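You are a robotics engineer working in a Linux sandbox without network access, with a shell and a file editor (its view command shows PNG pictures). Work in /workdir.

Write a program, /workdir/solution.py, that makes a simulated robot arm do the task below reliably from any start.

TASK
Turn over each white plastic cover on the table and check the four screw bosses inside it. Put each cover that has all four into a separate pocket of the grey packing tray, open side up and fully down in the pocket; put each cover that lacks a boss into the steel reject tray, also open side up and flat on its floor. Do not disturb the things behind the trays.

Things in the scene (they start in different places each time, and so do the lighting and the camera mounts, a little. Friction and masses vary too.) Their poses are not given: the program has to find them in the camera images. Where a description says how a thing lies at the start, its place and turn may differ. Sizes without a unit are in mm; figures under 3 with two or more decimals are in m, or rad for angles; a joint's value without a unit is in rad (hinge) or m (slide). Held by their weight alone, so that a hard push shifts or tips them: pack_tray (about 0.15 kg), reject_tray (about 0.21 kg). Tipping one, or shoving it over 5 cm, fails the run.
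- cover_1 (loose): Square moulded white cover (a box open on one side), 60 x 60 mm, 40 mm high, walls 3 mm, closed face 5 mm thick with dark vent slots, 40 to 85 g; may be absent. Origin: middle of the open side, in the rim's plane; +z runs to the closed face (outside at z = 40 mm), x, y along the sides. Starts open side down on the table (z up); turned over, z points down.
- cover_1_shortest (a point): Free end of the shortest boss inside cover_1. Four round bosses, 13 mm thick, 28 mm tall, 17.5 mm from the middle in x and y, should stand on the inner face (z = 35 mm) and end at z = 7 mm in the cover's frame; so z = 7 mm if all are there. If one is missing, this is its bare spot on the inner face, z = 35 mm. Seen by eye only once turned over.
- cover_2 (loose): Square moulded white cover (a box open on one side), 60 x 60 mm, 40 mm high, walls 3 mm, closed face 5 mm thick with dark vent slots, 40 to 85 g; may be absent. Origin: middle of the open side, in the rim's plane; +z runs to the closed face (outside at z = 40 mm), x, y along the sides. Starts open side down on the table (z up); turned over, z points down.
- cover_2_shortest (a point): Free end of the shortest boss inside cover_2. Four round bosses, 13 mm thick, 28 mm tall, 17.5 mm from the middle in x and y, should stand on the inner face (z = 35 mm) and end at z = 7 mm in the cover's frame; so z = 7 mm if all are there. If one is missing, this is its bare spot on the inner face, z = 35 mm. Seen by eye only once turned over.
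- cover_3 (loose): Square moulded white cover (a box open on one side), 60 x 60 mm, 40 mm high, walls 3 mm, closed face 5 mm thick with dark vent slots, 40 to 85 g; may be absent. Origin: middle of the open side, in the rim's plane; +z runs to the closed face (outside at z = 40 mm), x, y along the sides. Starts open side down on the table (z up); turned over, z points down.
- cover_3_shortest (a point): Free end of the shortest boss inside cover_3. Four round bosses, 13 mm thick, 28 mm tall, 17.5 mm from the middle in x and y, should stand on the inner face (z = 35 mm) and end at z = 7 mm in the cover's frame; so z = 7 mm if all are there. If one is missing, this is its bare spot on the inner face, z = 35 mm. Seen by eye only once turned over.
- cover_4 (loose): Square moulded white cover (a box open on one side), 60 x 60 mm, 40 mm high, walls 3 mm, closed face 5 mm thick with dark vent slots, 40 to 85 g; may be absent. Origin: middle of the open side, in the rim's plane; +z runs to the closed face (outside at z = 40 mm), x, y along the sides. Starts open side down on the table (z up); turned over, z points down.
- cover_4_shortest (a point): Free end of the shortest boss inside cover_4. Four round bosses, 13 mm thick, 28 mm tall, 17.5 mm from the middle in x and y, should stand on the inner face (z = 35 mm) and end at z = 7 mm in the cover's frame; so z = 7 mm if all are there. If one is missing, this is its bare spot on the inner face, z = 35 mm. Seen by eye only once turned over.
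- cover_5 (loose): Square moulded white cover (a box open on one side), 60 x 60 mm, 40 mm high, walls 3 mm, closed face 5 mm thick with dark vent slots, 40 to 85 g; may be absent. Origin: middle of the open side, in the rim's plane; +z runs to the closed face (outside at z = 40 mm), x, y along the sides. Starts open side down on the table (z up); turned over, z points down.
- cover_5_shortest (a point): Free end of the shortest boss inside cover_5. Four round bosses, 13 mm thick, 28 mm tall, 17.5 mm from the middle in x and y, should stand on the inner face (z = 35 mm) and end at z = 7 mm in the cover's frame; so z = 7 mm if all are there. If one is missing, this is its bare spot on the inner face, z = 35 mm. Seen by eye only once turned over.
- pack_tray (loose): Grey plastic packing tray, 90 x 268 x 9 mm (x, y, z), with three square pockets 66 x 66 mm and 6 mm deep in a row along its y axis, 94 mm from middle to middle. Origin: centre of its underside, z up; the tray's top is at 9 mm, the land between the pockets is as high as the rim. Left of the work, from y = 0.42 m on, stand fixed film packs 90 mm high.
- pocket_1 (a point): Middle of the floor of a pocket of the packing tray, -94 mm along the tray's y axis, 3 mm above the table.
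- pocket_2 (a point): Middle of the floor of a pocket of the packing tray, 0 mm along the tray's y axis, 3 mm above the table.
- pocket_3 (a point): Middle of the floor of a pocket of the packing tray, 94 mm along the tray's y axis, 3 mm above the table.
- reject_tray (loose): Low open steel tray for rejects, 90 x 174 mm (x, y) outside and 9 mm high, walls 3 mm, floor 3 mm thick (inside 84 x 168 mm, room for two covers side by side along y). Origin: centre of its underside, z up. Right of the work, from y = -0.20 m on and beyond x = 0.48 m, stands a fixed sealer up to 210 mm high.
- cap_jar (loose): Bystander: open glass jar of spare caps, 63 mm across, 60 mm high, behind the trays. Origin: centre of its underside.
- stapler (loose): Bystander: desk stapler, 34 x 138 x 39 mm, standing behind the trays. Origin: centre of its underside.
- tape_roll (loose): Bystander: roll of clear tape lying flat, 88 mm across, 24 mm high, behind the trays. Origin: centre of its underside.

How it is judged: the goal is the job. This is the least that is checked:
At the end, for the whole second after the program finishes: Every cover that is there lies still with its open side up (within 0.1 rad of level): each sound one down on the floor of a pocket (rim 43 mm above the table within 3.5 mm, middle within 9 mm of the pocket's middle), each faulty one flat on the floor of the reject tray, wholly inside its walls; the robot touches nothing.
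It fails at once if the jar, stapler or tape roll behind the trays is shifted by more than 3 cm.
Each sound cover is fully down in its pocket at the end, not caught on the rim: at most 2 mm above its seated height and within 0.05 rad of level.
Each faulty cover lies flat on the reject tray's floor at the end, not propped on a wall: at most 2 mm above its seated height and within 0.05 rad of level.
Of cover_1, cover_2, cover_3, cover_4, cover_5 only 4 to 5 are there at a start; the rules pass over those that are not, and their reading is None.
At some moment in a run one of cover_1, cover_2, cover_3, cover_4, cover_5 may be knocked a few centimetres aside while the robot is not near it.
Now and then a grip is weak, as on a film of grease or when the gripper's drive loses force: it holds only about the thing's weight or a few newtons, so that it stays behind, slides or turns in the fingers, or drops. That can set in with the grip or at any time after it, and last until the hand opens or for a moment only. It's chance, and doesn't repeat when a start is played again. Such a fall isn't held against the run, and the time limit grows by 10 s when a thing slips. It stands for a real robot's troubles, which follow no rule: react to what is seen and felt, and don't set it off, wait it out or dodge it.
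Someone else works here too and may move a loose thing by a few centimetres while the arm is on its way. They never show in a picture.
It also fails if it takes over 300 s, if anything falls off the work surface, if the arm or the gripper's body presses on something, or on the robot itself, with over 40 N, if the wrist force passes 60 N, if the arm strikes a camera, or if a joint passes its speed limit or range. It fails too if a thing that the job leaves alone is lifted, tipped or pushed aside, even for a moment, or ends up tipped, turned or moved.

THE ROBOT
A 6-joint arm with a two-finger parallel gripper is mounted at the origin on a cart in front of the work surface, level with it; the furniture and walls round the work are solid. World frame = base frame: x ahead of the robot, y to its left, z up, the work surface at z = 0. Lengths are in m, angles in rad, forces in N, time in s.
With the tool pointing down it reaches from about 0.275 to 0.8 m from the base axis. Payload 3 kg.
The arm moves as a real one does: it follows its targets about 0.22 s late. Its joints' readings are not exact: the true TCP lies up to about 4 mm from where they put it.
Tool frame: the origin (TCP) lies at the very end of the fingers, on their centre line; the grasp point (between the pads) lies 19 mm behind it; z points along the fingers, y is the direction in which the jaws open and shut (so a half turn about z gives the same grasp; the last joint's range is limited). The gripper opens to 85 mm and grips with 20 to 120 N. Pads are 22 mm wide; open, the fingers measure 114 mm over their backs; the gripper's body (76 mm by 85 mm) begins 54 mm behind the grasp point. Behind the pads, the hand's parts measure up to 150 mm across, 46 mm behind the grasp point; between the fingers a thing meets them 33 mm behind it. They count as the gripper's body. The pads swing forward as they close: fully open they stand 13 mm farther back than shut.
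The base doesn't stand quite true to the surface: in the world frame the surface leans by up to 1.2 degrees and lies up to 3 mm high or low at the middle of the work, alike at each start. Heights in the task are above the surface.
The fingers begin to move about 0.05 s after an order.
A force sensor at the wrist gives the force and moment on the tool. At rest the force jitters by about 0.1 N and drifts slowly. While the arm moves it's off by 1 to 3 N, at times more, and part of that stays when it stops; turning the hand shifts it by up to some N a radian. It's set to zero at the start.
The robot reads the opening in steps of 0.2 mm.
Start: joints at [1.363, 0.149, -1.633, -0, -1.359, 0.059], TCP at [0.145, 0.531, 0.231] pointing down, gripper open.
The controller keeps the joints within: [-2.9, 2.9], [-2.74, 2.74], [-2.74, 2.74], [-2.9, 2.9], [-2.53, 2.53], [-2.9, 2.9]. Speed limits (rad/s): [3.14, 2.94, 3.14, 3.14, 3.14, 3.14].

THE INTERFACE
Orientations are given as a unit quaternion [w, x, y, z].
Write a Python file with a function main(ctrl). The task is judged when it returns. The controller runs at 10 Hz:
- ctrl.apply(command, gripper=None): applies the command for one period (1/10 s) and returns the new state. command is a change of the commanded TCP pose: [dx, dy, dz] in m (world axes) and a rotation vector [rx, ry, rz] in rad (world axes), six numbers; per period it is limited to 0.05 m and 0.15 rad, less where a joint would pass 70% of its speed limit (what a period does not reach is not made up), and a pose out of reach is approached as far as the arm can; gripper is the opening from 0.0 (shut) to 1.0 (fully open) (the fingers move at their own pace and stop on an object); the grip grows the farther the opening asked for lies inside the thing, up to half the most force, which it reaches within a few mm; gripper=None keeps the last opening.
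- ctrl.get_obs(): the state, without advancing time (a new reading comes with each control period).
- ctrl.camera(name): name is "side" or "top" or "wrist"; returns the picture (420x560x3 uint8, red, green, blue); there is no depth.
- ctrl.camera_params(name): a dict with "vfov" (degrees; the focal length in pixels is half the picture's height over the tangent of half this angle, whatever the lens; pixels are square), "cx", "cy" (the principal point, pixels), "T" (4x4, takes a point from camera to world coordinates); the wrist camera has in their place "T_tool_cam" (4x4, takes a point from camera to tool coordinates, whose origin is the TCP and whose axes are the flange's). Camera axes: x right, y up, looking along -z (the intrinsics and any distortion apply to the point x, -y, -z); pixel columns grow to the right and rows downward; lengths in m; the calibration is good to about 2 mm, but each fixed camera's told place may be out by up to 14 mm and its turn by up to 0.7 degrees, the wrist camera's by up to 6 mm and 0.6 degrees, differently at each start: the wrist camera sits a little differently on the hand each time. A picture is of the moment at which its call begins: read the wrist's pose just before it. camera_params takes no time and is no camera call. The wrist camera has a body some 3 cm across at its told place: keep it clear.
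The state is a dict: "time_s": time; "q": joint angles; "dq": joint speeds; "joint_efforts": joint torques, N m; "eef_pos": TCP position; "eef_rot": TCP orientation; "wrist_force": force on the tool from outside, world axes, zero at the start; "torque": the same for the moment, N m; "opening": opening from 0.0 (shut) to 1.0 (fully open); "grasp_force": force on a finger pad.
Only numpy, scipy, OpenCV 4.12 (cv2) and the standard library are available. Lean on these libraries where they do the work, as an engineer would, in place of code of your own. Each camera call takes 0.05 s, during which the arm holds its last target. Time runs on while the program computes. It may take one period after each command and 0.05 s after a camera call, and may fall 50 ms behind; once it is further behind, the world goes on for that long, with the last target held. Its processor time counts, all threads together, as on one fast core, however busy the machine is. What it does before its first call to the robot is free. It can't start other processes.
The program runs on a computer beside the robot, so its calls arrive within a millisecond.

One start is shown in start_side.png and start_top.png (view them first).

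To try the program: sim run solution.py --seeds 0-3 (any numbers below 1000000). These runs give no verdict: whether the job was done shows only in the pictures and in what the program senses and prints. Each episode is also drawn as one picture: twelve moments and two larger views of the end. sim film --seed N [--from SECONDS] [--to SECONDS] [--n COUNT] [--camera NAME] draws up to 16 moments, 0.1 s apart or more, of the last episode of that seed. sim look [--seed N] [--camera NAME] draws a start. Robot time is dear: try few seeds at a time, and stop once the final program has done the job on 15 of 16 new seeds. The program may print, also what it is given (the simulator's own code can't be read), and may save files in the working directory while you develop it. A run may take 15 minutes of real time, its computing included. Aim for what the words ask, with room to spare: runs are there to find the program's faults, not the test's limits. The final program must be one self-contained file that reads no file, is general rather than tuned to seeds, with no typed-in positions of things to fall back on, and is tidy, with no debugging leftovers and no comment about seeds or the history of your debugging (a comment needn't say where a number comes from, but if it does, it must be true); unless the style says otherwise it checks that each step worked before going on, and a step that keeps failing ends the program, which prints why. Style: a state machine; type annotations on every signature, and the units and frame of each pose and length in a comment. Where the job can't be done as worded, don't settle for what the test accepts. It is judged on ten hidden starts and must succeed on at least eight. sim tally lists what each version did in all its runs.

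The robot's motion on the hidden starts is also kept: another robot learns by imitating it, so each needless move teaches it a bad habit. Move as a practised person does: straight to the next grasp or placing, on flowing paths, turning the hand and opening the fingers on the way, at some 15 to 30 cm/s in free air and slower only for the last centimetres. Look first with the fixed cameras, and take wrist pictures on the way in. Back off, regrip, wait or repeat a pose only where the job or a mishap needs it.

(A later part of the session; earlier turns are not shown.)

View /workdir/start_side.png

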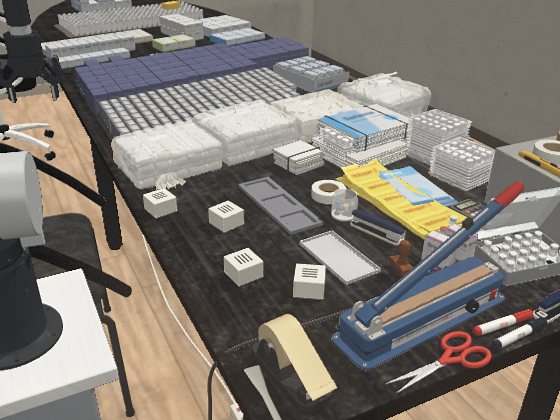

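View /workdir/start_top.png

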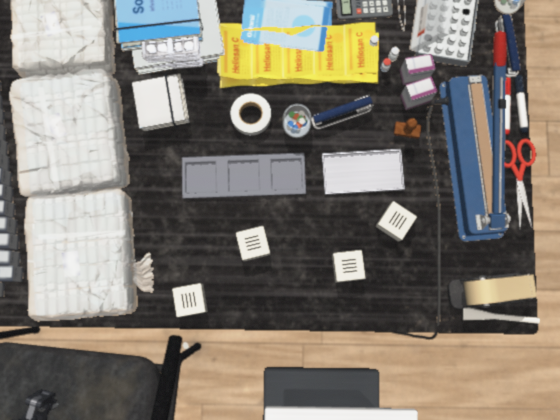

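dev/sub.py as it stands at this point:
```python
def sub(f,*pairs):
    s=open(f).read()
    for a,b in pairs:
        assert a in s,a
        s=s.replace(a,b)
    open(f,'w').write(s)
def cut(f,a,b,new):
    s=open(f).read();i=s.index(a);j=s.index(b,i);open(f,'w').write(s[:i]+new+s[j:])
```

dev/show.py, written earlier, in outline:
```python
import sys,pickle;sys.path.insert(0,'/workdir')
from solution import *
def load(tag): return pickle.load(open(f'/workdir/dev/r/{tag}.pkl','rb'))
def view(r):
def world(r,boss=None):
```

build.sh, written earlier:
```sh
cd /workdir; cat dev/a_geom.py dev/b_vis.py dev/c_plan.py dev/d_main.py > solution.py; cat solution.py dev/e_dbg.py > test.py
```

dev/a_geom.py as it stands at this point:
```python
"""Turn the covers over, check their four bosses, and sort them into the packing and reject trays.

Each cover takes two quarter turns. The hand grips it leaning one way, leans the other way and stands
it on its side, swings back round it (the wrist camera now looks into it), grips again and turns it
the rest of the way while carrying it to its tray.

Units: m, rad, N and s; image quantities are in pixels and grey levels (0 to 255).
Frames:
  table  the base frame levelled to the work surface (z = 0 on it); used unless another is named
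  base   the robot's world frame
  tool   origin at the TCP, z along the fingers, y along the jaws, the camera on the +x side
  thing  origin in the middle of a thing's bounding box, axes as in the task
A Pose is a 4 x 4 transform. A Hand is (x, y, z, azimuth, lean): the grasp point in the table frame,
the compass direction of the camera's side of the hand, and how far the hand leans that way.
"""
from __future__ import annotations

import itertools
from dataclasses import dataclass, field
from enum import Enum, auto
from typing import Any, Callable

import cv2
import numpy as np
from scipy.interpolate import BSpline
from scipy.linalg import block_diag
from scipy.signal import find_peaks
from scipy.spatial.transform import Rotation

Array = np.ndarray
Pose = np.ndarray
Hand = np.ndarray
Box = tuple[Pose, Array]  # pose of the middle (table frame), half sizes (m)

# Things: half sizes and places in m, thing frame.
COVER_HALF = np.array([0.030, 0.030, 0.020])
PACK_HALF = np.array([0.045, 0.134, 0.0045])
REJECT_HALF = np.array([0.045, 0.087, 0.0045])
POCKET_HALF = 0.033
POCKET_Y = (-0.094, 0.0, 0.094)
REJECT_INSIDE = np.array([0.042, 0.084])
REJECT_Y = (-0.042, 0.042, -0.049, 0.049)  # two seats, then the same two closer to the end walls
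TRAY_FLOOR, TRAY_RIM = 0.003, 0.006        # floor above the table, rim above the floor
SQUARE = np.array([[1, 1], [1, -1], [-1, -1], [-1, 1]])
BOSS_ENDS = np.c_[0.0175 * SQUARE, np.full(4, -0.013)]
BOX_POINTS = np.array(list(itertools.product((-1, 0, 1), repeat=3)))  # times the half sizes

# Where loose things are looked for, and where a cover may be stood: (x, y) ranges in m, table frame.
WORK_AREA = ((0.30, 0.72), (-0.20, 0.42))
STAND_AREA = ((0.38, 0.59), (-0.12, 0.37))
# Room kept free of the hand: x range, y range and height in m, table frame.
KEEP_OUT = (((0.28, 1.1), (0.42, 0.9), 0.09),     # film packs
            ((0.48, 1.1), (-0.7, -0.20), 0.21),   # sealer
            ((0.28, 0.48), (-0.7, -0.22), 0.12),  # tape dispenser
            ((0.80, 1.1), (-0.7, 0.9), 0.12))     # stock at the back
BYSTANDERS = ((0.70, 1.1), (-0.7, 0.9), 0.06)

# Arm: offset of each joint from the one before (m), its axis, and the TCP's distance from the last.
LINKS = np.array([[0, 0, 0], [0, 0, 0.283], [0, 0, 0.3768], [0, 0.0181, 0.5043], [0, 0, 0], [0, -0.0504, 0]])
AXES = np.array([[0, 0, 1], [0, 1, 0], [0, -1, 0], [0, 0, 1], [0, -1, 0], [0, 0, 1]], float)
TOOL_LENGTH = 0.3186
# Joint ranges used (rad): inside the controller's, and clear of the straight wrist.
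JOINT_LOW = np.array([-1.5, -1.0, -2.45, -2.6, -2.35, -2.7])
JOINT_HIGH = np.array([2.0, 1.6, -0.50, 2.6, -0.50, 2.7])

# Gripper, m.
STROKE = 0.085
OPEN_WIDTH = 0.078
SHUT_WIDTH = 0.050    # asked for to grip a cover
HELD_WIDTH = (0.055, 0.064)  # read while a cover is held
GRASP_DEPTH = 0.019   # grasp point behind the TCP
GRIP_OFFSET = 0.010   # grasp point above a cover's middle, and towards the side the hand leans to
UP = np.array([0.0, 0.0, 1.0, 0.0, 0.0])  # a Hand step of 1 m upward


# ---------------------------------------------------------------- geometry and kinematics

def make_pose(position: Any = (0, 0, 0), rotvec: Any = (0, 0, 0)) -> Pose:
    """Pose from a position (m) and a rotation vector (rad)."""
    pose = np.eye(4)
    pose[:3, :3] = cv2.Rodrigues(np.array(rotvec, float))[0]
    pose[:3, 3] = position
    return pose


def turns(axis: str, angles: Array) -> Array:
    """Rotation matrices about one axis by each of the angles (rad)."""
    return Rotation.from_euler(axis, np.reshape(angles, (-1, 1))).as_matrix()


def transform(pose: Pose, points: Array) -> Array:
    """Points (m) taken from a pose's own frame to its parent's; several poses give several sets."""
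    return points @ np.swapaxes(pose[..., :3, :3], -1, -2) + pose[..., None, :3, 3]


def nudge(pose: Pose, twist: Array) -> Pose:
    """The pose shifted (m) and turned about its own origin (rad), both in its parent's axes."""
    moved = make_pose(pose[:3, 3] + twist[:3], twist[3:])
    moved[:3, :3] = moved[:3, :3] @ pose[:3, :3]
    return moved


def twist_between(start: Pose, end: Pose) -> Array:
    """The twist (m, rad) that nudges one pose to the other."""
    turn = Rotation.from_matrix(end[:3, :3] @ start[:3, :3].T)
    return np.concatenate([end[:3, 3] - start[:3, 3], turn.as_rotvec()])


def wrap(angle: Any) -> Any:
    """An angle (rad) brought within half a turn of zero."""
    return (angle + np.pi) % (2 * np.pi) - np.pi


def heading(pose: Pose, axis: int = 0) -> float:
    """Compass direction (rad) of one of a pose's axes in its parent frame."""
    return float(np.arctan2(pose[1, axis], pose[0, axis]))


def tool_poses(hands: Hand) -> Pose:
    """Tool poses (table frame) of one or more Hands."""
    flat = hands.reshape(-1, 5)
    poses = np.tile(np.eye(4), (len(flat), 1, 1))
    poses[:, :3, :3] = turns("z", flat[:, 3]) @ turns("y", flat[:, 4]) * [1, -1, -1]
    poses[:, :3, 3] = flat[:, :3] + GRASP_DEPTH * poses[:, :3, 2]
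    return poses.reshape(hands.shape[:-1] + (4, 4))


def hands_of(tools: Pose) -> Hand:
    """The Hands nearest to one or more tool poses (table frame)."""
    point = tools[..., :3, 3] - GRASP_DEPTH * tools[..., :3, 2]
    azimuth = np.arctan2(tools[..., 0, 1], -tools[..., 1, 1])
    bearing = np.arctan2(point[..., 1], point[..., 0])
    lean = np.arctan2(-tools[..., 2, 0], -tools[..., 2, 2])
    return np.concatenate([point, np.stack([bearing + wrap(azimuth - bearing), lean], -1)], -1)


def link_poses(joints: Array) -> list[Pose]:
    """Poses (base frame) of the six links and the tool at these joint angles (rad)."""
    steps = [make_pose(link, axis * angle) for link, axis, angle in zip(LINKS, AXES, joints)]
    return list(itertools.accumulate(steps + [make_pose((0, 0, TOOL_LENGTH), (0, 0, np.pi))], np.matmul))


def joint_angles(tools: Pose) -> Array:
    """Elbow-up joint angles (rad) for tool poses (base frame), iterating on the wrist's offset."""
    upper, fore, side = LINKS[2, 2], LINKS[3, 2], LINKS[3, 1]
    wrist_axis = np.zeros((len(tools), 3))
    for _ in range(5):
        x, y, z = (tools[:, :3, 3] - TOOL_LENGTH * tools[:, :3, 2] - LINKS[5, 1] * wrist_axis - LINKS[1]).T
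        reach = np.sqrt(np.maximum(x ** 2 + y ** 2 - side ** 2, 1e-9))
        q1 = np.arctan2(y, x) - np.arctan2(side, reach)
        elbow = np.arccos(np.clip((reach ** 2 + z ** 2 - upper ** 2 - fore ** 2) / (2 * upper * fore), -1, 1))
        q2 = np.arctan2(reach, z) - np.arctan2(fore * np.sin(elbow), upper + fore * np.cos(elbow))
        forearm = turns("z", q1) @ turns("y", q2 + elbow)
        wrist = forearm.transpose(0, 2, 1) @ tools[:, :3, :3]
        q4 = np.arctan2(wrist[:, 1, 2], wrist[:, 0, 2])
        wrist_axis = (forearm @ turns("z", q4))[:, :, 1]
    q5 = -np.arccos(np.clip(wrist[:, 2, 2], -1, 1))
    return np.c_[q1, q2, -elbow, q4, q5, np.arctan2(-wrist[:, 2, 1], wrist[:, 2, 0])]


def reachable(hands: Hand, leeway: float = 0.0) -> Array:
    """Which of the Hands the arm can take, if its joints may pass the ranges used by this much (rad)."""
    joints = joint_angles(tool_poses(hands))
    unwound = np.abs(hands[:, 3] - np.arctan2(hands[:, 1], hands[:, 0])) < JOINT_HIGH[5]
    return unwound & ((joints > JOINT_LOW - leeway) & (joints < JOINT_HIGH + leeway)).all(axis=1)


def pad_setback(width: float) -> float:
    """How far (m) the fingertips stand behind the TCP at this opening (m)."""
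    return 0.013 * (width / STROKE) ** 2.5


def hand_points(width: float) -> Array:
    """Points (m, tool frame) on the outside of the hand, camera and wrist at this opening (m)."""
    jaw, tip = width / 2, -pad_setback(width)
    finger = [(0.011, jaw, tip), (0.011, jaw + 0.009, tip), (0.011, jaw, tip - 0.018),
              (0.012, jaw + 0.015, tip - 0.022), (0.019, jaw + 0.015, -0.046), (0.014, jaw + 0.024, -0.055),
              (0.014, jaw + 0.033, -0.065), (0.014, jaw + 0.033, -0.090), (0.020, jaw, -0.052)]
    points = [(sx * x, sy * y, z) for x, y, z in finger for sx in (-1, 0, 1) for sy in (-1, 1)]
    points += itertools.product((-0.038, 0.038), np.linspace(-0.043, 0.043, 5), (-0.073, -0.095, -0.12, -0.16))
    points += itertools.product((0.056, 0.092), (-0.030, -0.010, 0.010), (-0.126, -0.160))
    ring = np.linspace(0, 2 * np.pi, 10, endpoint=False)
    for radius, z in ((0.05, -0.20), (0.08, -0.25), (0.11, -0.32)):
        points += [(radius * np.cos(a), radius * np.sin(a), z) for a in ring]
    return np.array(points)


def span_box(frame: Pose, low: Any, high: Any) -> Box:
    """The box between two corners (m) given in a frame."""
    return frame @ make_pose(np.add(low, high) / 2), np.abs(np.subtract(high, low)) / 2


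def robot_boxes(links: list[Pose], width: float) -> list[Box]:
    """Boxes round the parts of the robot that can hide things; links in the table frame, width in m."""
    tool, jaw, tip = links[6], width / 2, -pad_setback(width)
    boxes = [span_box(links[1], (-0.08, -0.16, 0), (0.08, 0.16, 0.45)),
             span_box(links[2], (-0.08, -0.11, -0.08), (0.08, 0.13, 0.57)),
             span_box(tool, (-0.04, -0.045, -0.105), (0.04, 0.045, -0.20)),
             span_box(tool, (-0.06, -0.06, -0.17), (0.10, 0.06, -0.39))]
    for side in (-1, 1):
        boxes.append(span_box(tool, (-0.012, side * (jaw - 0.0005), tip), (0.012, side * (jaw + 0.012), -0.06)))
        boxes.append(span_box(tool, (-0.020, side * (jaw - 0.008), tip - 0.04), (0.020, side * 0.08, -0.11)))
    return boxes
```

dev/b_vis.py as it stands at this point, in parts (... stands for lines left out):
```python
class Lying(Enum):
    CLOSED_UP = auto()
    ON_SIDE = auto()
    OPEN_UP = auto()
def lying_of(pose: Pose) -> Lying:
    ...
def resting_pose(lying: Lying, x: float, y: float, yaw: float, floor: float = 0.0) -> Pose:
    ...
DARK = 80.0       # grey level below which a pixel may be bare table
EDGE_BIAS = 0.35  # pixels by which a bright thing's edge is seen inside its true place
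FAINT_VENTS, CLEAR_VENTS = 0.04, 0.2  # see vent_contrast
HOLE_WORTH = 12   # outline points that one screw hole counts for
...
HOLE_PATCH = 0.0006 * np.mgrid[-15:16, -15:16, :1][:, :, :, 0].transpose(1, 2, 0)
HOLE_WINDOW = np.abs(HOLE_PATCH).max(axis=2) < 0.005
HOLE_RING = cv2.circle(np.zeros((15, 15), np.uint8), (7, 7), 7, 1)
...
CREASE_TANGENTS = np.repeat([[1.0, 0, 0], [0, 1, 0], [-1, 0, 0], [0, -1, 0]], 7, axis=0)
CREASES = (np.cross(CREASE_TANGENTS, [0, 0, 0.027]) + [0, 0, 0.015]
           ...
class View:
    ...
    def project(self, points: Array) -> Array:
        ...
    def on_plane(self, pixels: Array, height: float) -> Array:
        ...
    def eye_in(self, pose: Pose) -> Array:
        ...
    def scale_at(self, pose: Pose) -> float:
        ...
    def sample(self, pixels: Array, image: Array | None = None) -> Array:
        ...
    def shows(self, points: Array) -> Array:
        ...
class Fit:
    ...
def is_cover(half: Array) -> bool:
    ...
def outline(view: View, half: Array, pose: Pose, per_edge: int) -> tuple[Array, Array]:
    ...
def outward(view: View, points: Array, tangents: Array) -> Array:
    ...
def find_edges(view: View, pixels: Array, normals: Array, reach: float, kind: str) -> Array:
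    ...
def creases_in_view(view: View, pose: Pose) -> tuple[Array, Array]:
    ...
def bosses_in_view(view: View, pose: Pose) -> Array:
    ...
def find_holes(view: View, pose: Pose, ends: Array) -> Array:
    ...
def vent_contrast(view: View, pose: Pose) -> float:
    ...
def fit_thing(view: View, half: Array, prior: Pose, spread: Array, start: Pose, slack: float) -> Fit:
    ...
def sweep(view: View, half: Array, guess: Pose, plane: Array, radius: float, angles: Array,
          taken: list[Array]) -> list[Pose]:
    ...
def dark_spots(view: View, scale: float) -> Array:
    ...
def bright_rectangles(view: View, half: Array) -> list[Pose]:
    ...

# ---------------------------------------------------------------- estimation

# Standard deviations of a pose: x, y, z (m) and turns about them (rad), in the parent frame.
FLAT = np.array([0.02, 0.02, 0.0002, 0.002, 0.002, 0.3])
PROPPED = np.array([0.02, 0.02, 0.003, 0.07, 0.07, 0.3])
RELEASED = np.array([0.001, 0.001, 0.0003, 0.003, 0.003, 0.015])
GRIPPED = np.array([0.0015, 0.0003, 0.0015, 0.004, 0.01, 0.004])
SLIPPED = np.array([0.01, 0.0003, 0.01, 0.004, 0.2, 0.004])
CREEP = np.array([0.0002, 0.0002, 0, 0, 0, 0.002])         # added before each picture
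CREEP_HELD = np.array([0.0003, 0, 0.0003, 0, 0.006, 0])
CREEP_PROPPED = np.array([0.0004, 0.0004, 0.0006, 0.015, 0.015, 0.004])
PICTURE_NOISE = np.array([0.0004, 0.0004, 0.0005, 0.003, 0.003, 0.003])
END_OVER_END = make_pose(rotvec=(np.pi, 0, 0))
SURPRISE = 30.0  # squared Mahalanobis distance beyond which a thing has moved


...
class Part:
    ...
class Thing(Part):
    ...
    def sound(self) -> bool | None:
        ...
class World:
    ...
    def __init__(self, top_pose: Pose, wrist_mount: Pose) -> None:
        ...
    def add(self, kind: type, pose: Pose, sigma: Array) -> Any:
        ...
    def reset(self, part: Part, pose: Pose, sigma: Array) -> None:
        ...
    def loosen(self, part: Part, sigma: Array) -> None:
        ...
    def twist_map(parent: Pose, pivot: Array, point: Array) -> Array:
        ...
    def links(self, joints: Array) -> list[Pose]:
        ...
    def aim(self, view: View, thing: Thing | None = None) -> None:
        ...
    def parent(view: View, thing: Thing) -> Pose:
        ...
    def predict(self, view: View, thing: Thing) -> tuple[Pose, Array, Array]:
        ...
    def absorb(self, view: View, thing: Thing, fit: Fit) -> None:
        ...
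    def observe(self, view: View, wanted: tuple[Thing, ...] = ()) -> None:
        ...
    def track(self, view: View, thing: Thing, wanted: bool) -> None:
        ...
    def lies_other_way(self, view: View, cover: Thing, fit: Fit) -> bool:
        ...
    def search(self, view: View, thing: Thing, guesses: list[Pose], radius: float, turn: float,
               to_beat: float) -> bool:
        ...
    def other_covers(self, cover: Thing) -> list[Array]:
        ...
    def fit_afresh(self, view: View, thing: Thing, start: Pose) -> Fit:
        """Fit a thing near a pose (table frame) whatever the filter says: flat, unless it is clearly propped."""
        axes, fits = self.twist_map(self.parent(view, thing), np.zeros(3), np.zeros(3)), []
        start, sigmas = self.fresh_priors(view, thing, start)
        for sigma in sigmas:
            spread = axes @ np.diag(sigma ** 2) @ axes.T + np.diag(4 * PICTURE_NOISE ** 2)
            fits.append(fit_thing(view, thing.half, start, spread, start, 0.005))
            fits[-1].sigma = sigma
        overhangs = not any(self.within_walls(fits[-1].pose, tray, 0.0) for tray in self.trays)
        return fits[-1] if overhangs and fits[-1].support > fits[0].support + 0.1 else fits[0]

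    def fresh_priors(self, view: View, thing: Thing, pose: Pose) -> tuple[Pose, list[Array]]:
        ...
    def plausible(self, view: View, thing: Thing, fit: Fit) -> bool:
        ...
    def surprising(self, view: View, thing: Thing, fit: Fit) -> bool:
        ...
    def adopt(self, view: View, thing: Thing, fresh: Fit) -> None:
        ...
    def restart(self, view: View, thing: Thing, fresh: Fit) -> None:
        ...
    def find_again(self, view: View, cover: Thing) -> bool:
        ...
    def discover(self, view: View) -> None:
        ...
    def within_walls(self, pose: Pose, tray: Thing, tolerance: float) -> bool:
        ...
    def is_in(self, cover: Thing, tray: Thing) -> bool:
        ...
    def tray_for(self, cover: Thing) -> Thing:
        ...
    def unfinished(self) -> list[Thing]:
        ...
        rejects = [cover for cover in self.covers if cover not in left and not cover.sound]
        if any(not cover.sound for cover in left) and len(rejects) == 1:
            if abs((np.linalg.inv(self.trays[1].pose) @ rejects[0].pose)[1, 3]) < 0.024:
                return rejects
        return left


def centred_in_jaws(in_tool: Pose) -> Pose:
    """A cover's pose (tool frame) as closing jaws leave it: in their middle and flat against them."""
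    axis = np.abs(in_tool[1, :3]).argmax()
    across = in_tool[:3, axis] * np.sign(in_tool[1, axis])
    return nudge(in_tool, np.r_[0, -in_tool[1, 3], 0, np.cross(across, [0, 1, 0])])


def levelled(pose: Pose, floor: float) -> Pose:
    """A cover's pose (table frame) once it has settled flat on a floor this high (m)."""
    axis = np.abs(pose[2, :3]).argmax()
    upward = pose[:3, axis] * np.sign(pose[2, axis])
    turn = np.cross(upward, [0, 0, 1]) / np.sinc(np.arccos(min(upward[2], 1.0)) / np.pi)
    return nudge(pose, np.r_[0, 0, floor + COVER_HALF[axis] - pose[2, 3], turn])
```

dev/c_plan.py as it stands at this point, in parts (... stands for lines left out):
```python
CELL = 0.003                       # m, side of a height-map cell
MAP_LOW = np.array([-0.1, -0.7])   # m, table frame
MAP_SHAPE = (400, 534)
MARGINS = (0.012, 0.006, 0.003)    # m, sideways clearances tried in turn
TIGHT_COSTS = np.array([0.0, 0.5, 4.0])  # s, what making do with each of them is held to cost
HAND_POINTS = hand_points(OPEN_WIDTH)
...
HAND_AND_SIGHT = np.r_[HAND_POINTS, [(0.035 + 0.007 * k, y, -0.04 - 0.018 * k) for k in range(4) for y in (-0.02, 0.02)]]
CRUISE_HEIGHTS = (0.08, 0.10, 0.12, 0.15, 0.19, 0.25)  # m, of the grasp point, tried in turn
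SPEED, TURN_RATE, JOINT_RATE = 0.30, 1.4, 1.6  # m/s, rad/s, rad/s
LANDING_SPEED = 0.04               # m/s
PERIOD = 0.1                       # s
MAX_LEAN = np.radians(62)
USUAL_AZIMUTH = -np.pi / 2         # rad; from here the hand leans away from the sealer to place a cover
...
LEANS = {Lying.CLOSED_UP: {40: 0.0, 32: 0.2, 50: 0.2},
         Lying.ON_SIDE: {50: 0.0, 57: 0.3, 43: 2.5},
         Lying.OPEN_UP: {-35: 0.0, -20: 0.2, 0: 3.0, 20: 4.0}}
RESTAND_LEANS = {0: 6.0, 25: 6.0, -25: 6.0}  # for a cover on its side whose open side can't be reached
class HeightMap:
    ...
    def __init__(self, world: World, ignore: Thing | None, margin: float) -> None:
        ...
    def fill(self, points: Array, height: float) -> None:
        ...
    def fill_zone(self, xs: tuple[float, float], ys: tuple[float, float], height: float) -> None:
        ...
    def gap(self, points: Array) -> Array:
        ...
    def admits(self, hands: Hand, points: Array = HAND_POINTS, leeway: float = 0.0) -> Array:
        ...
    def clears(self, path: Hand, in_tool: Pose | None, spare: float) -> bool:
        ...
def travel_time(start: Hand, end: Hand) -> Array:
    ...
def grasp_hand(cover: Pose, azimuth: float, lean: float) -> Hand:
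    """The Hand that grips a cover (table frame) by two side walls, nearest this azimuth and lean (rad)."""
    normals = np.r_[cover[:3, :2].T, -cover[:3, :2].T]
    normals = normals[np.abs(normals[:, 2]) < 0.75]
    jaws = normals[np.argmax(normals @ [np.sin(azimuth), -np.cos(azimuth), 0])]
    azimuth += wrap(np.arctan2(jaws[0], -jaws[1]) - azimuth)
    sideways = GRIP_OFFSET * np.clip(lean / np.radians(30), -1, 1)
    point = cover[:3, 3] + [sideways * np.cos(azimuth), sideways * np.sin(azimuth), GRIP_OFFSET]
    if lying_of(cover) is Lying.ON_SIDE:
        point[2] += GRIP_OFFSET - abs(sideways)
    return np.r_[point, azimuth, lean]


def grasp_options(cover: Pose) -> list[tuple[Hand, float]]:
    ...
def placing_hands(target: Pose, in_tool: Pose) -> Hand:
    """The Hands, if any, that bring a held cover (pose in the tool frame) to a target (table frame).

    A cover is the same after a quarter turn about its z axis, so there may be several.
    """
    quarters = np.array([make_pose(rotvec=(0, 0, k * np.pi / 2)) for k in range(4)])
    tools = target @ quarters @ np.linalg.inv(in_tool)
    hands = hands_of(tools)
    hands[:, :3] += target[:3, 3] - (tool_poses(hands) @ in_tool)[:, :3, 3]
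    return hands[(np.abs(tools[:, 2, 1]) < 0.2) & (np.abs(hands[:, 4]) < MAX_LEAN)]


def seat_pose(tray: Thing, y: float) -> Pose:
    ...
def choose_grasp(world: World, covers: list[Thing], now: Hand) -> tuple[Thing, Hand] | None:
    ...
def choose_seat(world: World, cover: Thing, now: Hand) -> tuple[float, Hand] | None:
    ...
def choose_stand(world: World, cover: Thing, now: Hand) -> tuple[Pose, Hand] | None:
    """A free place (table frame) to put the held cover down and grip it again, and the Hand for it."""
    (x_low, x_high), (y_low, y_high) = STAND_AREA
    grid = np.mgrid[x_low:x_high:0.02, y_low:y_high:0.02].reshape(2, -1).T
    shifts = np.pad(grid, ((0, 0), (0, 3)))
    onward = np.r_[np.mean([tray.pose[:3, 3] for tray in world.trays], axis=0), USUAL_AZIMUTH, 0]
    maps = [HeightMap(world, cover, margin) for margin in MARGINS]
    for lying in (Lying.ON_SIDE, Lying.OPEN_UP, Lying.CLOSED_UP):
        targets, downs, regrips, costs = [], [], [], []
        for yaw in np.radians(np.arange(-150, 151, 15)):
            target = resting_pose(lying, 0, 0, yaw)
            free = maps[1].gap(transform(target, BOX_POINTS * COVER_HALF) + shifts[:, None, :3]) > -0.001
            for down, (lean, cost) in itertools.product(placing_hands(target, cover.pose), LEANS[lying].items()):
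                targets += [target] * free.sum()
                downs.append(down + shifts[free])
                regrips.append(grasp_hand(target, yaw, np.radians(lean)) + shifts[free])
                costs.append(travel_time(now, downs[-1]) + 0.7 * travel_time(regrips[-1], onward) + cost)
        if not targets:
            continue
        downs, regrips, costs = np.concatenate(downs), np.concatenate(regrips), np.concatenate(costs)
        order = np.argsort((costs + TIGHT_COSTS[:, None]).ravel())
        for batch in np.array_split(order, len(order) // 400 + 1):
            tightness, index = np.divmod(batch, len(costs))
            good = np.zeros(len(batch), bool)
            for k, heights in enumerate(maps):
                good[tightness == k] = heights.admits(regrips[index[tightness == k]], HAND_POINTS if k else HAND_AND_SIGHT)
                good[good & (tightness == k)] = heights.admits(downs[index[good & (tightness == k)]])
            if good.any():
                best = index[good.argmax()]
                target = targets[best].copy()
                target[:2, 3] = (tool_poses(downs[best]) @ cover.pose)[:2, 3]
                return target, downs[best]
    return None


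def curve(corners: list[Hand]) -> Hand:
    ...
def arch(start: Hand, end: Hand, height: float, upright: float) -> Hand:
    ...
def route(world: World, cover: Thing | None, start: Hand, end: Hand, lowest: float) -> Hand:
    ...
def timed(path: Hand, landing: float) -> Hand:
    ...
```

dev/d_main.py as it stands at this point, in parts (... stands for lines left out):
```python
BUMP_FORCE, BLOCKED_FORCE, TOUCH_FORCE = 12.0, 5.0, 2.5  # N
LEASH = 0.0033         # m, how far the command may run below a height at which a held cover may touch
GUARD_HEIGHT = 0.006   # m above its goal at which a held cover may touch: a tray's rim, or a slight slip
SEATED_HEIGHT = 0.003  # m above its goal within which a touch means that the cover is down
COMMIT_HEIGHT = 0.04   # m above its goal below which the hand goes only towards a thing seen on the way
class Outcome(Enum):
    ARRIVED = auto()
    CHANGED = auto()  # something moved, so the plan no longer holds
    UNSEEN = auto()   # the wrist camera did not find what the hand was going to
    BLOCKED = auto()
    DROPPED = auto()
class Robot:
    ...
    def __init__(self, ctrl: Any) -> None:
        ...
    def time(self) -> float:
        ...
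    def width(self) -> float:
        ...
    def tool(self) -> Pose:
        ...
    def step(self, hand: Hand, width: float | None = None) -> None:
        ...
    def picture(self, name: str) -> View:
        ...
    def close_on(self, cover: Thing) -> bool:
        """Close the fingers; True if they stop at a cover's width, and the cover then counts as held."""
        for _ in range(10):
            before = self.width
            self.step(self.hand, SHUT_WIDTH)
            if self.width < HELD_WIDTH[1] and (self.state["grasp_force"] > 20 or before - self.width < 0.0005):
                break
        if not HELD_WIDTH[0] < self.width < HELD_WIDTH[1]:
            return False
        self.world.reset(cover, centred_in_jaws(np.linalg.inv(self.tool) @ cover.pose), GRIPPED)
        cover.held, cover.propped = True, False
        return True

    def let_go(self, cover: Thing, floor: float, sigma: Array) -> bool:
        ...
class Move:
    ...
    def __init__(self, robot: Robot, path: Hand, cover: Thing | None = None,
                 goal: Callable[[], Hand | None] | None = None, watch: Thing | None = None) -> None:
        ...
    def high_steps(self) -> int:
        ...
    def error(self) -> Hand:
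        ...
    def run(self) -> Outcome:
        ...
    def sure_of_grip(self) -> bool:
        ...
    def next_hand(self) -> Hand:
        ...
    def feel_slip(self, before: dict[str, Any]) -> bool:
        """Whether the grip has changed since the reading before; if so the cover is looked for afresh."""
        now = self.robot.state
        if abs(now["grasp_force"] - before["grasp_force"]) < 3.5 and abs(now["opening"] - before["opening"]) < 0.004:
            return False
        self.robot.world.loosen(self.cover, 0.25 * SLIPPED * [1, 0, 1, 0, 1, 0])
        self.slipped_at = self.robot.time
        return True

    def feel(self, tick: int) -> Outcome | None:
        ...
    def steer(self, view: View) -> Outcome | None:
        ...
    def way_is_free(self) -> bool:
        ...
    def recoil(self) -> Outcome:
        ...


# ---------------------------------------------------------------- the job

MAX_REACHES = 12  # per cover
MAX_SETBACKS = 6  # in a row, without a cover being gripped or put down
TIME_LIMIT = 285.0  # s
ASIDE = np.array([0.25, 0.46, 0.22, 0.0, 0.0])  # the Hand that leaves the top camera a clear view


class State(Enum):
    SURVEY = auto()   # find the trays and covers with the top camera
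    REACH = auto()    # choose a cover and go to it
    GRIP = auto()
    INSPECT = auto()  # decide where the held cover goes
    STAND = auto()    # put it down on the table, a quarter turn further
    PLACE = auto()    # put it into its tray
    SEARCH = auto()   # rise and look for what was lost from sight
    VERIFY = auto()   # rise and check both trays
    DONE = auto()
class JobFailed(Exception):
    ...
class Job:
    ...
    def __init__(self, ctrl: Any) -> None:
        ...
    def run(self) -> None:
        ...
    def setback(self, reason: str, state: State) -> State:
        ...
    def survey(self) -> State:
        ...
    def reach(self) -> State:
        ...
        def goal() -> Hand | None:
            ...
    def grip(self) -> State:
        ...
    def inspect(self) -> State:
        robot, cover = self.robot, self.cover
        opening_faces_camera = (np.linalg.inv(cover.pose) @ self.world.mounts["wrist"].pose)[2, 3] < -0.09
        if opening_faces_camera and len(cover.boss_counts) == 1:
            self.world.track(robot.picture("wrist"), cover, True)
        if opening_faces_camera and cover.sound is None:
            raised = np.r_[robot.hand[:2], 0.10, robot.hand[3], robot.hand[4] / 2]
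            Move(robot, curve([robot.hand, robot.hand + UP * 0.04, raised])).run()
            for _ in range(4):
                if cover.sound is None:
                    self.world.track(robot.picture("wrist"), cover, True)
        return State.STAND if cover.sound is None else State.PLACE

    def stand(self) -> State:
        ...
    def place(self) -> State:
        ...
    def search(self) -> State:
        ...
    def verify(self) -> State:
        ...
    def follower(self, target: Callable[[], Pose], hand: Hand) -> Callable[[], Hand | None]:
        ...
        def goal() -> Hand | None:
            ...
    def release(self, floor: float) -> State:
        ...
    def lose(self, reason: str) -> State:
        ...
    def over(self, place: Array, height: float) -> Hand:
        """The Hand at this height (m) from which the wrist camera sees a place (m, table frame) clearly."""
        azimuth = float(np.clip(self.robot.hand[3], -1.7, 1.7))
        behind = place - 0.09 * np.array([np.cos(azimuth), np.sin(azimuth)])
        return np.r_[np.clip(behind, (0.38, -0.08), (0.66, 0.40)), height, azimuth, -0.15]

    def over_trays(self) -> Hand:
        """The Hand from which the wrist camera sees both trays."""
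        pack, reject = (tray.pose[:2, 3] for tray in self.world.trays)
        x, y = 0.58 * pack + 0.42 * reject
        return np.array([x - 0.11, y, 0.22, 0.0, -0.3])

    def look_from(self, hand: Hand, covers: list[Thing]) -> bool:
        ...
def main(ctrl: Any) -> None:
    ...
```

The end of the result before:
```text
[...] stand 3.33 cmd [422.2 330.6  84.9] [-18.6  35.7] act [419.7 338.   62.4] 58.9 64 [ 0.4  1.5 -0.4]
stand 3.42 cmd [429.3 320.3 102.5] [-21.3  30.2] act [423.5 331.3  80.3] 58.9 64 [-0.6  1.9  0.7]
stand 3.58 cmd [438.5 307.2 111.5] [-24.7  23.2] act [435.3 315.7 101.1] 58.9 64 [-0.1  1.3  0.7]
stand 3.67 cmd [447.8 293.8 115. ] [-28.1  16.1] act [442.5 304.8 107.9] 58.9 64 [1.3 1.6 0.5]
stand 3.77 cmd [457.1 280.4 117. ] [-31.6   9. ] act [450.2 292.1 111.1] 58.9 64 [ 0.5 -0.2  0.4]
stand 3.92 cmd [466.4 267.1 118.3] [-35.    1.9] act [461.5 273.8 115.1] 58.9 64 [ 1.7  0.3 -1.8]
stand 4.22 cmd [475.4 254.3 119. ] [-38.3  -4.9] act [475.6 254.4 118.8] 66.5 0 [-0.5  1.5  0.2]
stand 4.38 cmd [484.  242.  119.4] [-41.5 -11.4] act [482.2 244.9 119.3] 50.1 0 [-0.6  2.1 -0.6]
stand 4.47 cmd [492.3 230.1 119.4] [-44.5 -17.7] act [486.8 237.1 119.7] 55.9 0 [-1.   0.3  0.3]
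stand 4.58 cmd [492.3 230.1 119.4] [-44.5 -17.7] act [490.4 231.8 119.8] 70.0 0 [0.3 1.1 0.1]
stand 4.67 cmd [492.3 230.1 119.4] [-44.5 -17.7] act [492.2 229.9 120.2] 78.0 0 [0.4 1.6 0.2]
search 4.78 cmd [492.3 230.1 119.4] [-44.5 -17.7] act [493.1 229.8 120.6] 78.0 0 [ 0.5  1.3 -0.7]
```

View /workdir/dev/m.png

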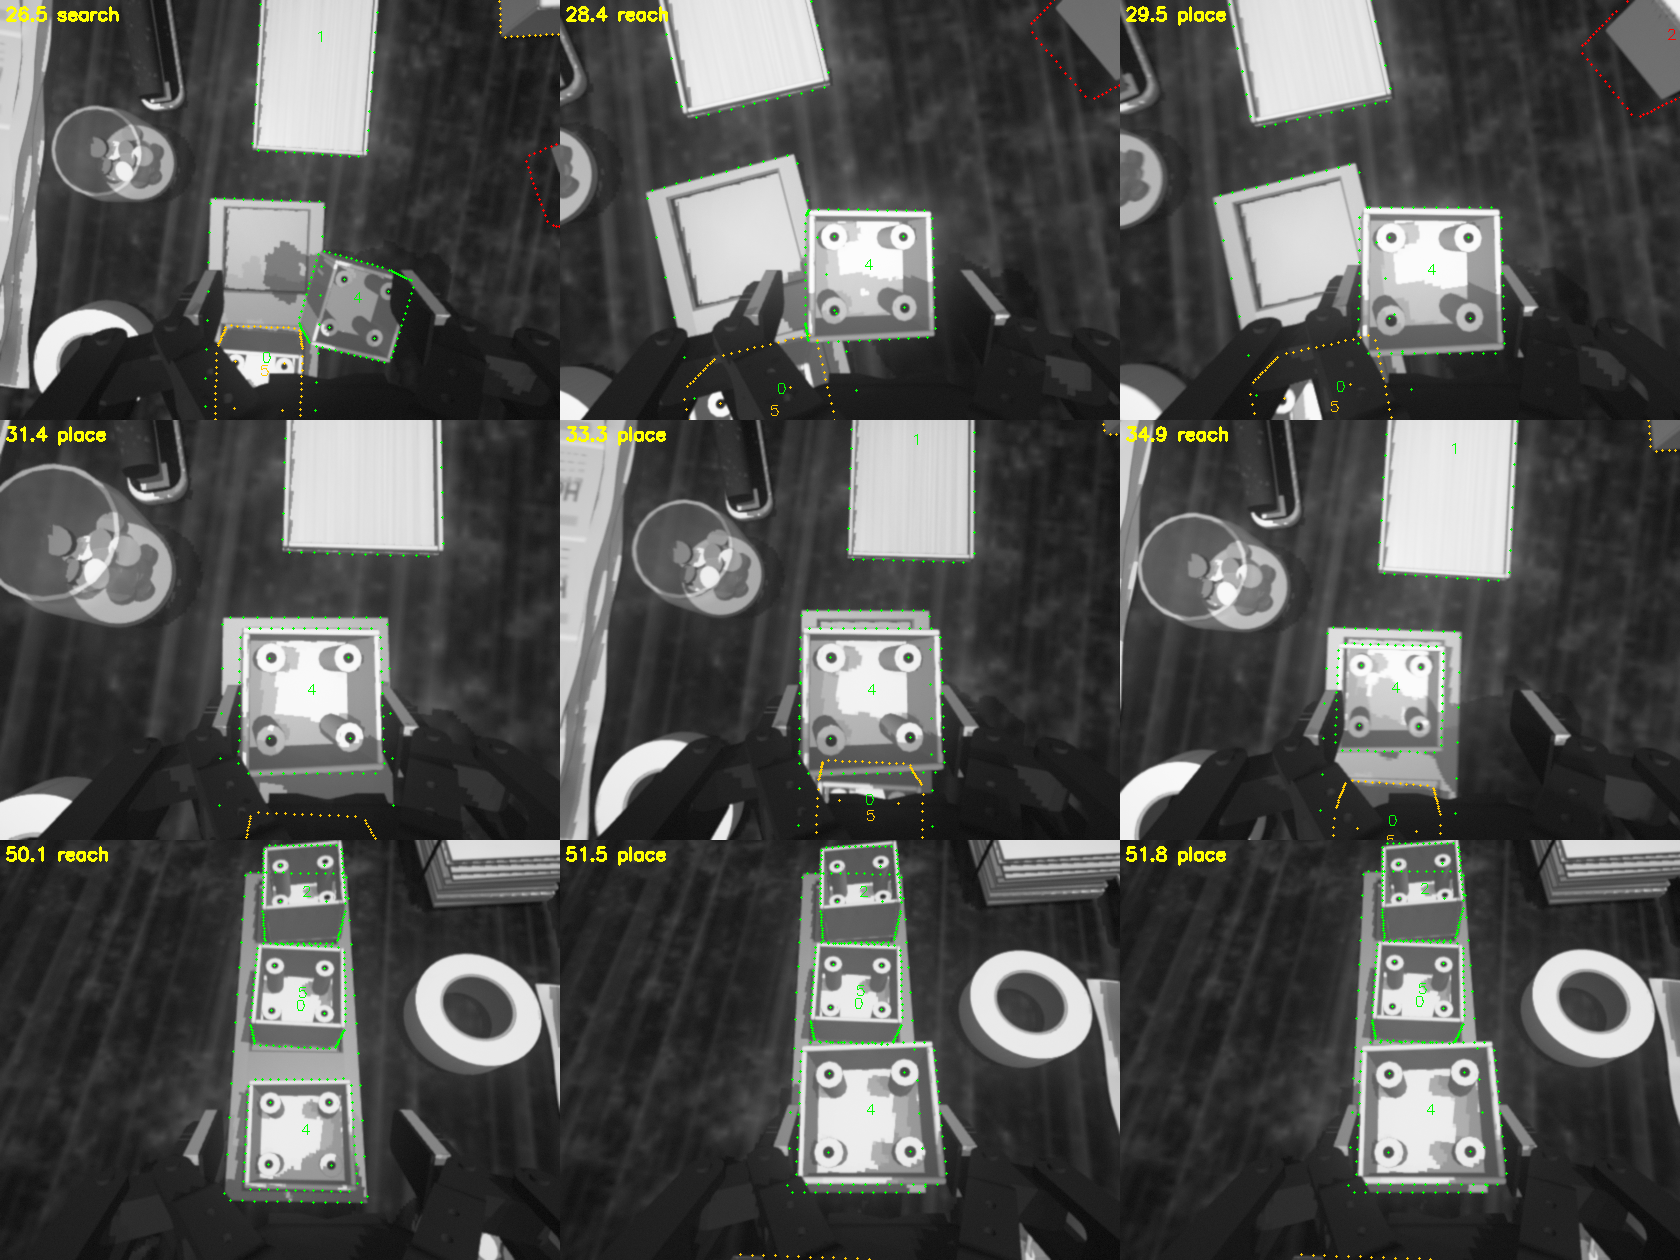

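```bash
cd /workdir; python3 - <<'E'
import sys;sys.path.insert(0,'dev')
from sub import *
f='dev/a_geom.py'
sub(f,("""A Pose is a 4 x 4 transform. A Hand is (x, y, z, azimuth, lean): the grasp point in the table frame,
the compass direction of the camera's side of the hand, and how far the hand leans that way.""","""A Pose is a 4 x 4 transform. A Hand is (x, y, z, azimuth, lean, roll): the grasp point in the table
frame, the compass direction of the camera's side of the hand, how far the hand leans that way, and how
far the jaws are off level."""),
("UP = np.array([0.0, 0.0, 1.0, 0.0, 0.0])","UP = np.eye(6)[2]"),
("hands.reshape(-1, 5)","hands.reshape(-1, 6)"),
("turns(\"z\", flat[:, 3]) @ turns(\"y\", flat[:, 4]) *","turns(\"z\", flat[:, 3]) @ turns(\"x\", flat[:, 5]) @ turns(\"y\", flat[:, 4]) *"),
("The Hands nearest to one or more","The Hands of one or more"),
("""    return np.concatenate([point, np.stack([bearing + wrap(azimuth - bearing), lean], -1)], -1)""","""    roll = np.arcsin(np.clip(-tools[..., 2, 1], -1, 1))
    return np.concatenate([point, np.stack([bearing + wrap(azimuth - bearing), lean, roll], -1)], -1)"""))
f='dev/b_vis.py'
cut(f,"def centred_in_jaws","def levelled",'''def centred_in_jaws(in_tool: Pose) -> Pose:
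    """A cover's pose (tool frame) once the jaws have closed: they centre it, but friction keeps it askew."""
    return nudge(in_tool, np.array([0, -in_tool[1, 3], 0, 0, 0, 0]))


''')
sub(f,("GRIPPED = np.array([0.0015, 0.0003, 0.0015, 0.004, 0.01, 0.004])","GRIPPED = np.array([0.0015, 0.0004, 0.0015, 0.008, 0.01, 0.008])"),
("SLIPPED = np.array([0.01, 0.0003, 0.01, 0.004, 0.2, 0.004])","SLIPPED = np.array([0.01, 0.001, 0.01, 0.05, 0.2, 0.05])"),
("CREEP_HELD = np.array([0.0003, 0, 0.0003, 0, 0.006, 0])","CREEP_HELD = np.array([0.0003, 0, 0.0003, 0.002, 0.006, 0.002])"),
("        overhangs = not any(self.within_walls(fits[-1].pose, tray, 0.0) for tray in self.trays)\n        return fits[-1] if overhangs and fits[-1].support > fits[0].support + 0.1 else fits[0]",
"""        flat, free = fits[0], fits[-1]
        overhangs = not any(self.within_walls(free.pose, tray, -0.0005) for tray in self.trays)
        lead = 0.02 if thing.propped else 0.08 if free.shown > 0.7 else 0.2
        return free if overhangs and free.support > flat.support + lead else flat"""))
f='dev/c_plan.py'
sub(f,("np.r_[point, azimuth, lean]","np.r_[point, azimuth, lean, np.arcsin(-jaws[2])]"),
("    hands[:, :3] += target[:3, 3] - (tool_poses(hands) @ in_tool)[:, :3, 3]\n    return hands[(np.abs(tools[:, 2, 1]) < 0.2) &","    return hands[(np.abs(hands[:, 5]) < 0.3) &"),
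("    tools = target @ quarters @ np.linalg.inv(in_tool)\n    hands = hands_of(tools)","    hands = hands_of(target @ quarters @ np.linalg.inv(in_tool))"),
("((0, 0), (0, 3))","((0, 0), (0, 4))"),("USUAL_AZIMUTH, 0]","USUAL_AZIMUTH, 0, 0]"))
f='dev/d_main.py'
sub(f,("0.22, 0.0, 0.0])","0.22, 0.0, 0.0, 0.0])"),("robot.hand[4] / 2]","robot.hand[4] / 2, 0.0]"),("azimuth, -0.15]","azimuth, -0.15, 0.0]"),("0.0, -0.3])","0.0, -0.3, 0.0])"),
("0.25 * SLIPPED * [1, 0, 1, 0, 1, 0]","0.25 * SLIPPED"),
("@ cover.pose), GRIPPED)","@ cover.pose), GRIPPED * (1 + 2 * cover.propped))"))
sub('dev/e_dbg.py',("@d,0,0,0]","@d,0,0,0,0]"))
sub('dev/plan_test.py',("1.3,0]","1.3,0,0]"))
E
sh dev/build.sh; cd dev; export OPENBLAS_NUM_THREADS=1; python3 -c "
from show import *
h=np.array([.5,.1,.2,-1,.7,.15]);print(hands_of(tool_poses(h))-h)
p=nudge(resting_pose(Lying.OPEN_UP,.5,.1,.3),np.array([0,0,0,.1,.05,0]));print(np.linalg.inv(tool_poses(grasp_hand(p,-1.2,-.6)))@p)"
for t in 3562_1462 3604_1295 3747_1548 3793_1471 3830_1392 3687_1392 3754_1501; do python3 replay.py $t > $t.txt & done; wait; cat 3*.txt | grep -v -e missed -e pitch -e array; rm 3*.txt;  python3 show.py 3549_1488 4.7 5.5 7.5 8.8 9.8 11.7
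```

View /workdir/dev/m.png

```text
[0. 0. 0. 0. 0. 0.]
[[-0.    -0.758 -0.652  0.003]
 [ 1.    -0.    -0.    -0.   ]
 [-0.    -0.652  0.758 -0.005]
 [ 0.     0.     0.     1.   ]]
  12.7 reach restart 2 held=False d=[  0.  -1.  -1. -61. -19.  -3.] sup=1.00 sh=1.00 holes=4 PROPPED
  32.8 place restart 4 held=True d=[  -0.   -0.   -5. -219.   52.    8.] sup=0.97 sh=0.72 holes=3 
3562_1462 maha [0.235 0.923 3.714] support [0.843 0.951 1.   ] cpu 0.027 0.21
    True [ 2.   0.  18.1]    True [  0.6 -42.2  18.5]    True [  0.8 -94.   17.9]    True [ 0.2 42.2 18.4]
  15.0 stand restart 5 held=True d=[ 1. -2. -8. -0. -3. -4.] sup=1.00 sh=0.62 holes=0 
  21.9 reach restart 4 held=False d=[ 5. 23.  0. -1.  1.  5.] sup=1.00 sh=0.77 holes=0 
  22.2 reach restart 4 held=False d=[10. 43.  0. -0.  1. -2.] sup=1.00 sh=0.58 holes=0 
  32.1 search restart 3 held=False d=[ -6. -13.   0.   0.   1.  23.] sup=1.00 sh=0.80 holes=0 
  75.5 verify restart 4 held=False d=[  0.  -1.   2. -76. -68. -20.] sup=0.95 sh=1.00 holes=4 PROPPED
3604_1295 maha [0.231 0.967 2.59 ] support [0.83  0.953 1.   ] cpu 0.023 0.335
    True [ 0.5  2.3 17.7]    True [ 0.1 42.3 18.2]    True [ 0.8 92.3 18.8]    True [ -0.  -93.4  17.8]    True [ -0.1 -41.8  18.2]
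  3.7 stand restart 2 held=True d=[  2.  -2.  -4. -60. -81.   0.] sup=1.00 sh=0.72 holes=0 
  9.3 place restart 3 held=False d=[ 17.  -8.   0.   1.  -1. -17.] sup=0.95 sh=0.93 holes=0 
  19.2 place restart 3 held=True d=[ -0.  -1.  -3. -89.   2.   4.] sup=1.00 sh=0.75 holes=4 
3687_1392 maha [0.655 2.323 6.57 ] support [0.817 0.948 1.   ] cpu 0.025 0.297
    True [-0.3 42.5 18.4]    True [  0.6 -93.5  18.1]    True [  0.3 -40.   18.4]    True [-0.4 94.7 18.2]
  39.0 reach restart 4 held=False d=[-0.  7.  0. -3. -2. -6.] sup=0.96 sh=1.00 holes=3 
  51.9 verify restart 4 held=False d=[-14.  -7.   0.   2.   2.   7.] sup=0.77 sh=1.00 holes=3 
  55.7 place restart 4 held=True d=[-0.  1. -4. 38.  2. -5.] sup=0.90 sh=0.70 holes=3 
3747_1548 maha [0.257 0.921 4.057] support [0.847 0.947 1.   ] cpu 0.024 0.177
    True [ 0.3  0.8 17.9]    True [  0.5 -93.7  18.1]    True [ 0.6 44.9 18.4]    True [  1.1 -39.2  18.2]
  13.5 reach restart 2 held=False d=[  1.   1.  -2.  36. -58.   4.] sup=1.00 sh=0.93 holes=4 PROPPED
  20.8 place restart 6 held=True d=[  0.   1.  -0. -57.  35.  -2.] sup=1.00 sh=0.57 holes=3 
  31.0 place restart 5 held=True d=[ -0.   1.  -1. -73. -16.  -2.] sup=1.00 sh=0.57 holes=4 
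  47.1 search restart 4 held=False d=[ 2. -8.  0.  1.  2. -0.] sup=1.00 sh=1.00 holes=3 
  71.2 verify restart 5 held=False d=[  -2.   -1.    3. -108.   73.  -24.] sup=0.95 sh=1.00 holes=4 PROPPED
3754_1501 maha [0.258 1.074 4.107] support [0.796 0.95  1.   ] cpu 0.028 0.33
    True [-0.3  1.6 18.5]    True [ 0.  94.2 18. ]    True [  0.7 -40.6  18.4]    False [ -2.9 -90.6  21.9]    True [-0.4 43.2 18.4]
  39.0 reach restart 2 held=False d=[ 0.  2. -2. 57. 18.  1.] sup=1.00 sh=0.83 holes=3 PROPPED
  39.2 reach restart 2 held=False d=[   2.    0.   -1.   -3. -130.  -11.] sup=0.96 sh=1.00 holes=3 PROPPED
  39.5 reach restart 2 held=False d=[ -3.  -1.   2. -62. 134.   2.] sup=0.86 sh=0.62 holes=3 
  52.0 reach restart 2 held=False d=[  1.   0.  -0.   4. -67.   7.] sup=0.97 sh=0.87 holes=3 PROPPED
  52.0 reach restart 6 held=False d=[  1.   0.  -0.  14. -55.  -6.] sup=0.90 sh=1.00 holes=4 PROPPED
  56.9 stand restart 3 held=False d=[ 1.  1. -1. 40. 15. 13.] sup=0.98 sh=1.00 holes=4 PROPPED
3793_1471 maha [0.25  1.041 3.955] support [0.843 0.95  1.   ] cpu 0.022 0.201
    True [ 1.   0.6 17.6]    True [  0.6 -92.8  18.5]    True [  0.1 -42.2  18.4]    True [ 0.1 42.  18.3]    True [ 0.7 94.6 18.4]
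  10.3 place restart 6 held=True d=[ -0.  -0.  -1. -19. -18.   4.] sup=0.91 sh=0.57 holes=3 
  12.1 reach restart 3 held=False d=[-14.  21.  -0.   3.  -0.  -4.] sup=1.00 sh=0.78 holes=0 
  41.6 place restart 5 held=True d=[ -0.  -2.  -4. -78.  13.   8.] sup=0.99 sh=0.75 holes=4 
  47.1 reach restart 6 held=False d=[-6. 13. -0. -2. -2.  1.] sup=0.82 sh=1.00 holes=3 
3830_1392 maha [0.259 0.939 3.657] support [0.86  0.955 1.   ] cpu 0.03 0.351
    True [  0.4 -94.1  18.1]    True [ 0.6 92.1 18. ]    True [  0.9 -41.1  18.3]    True [ 0.4  0.5 18.1]    True [-7.1 53.5 18.6]
```

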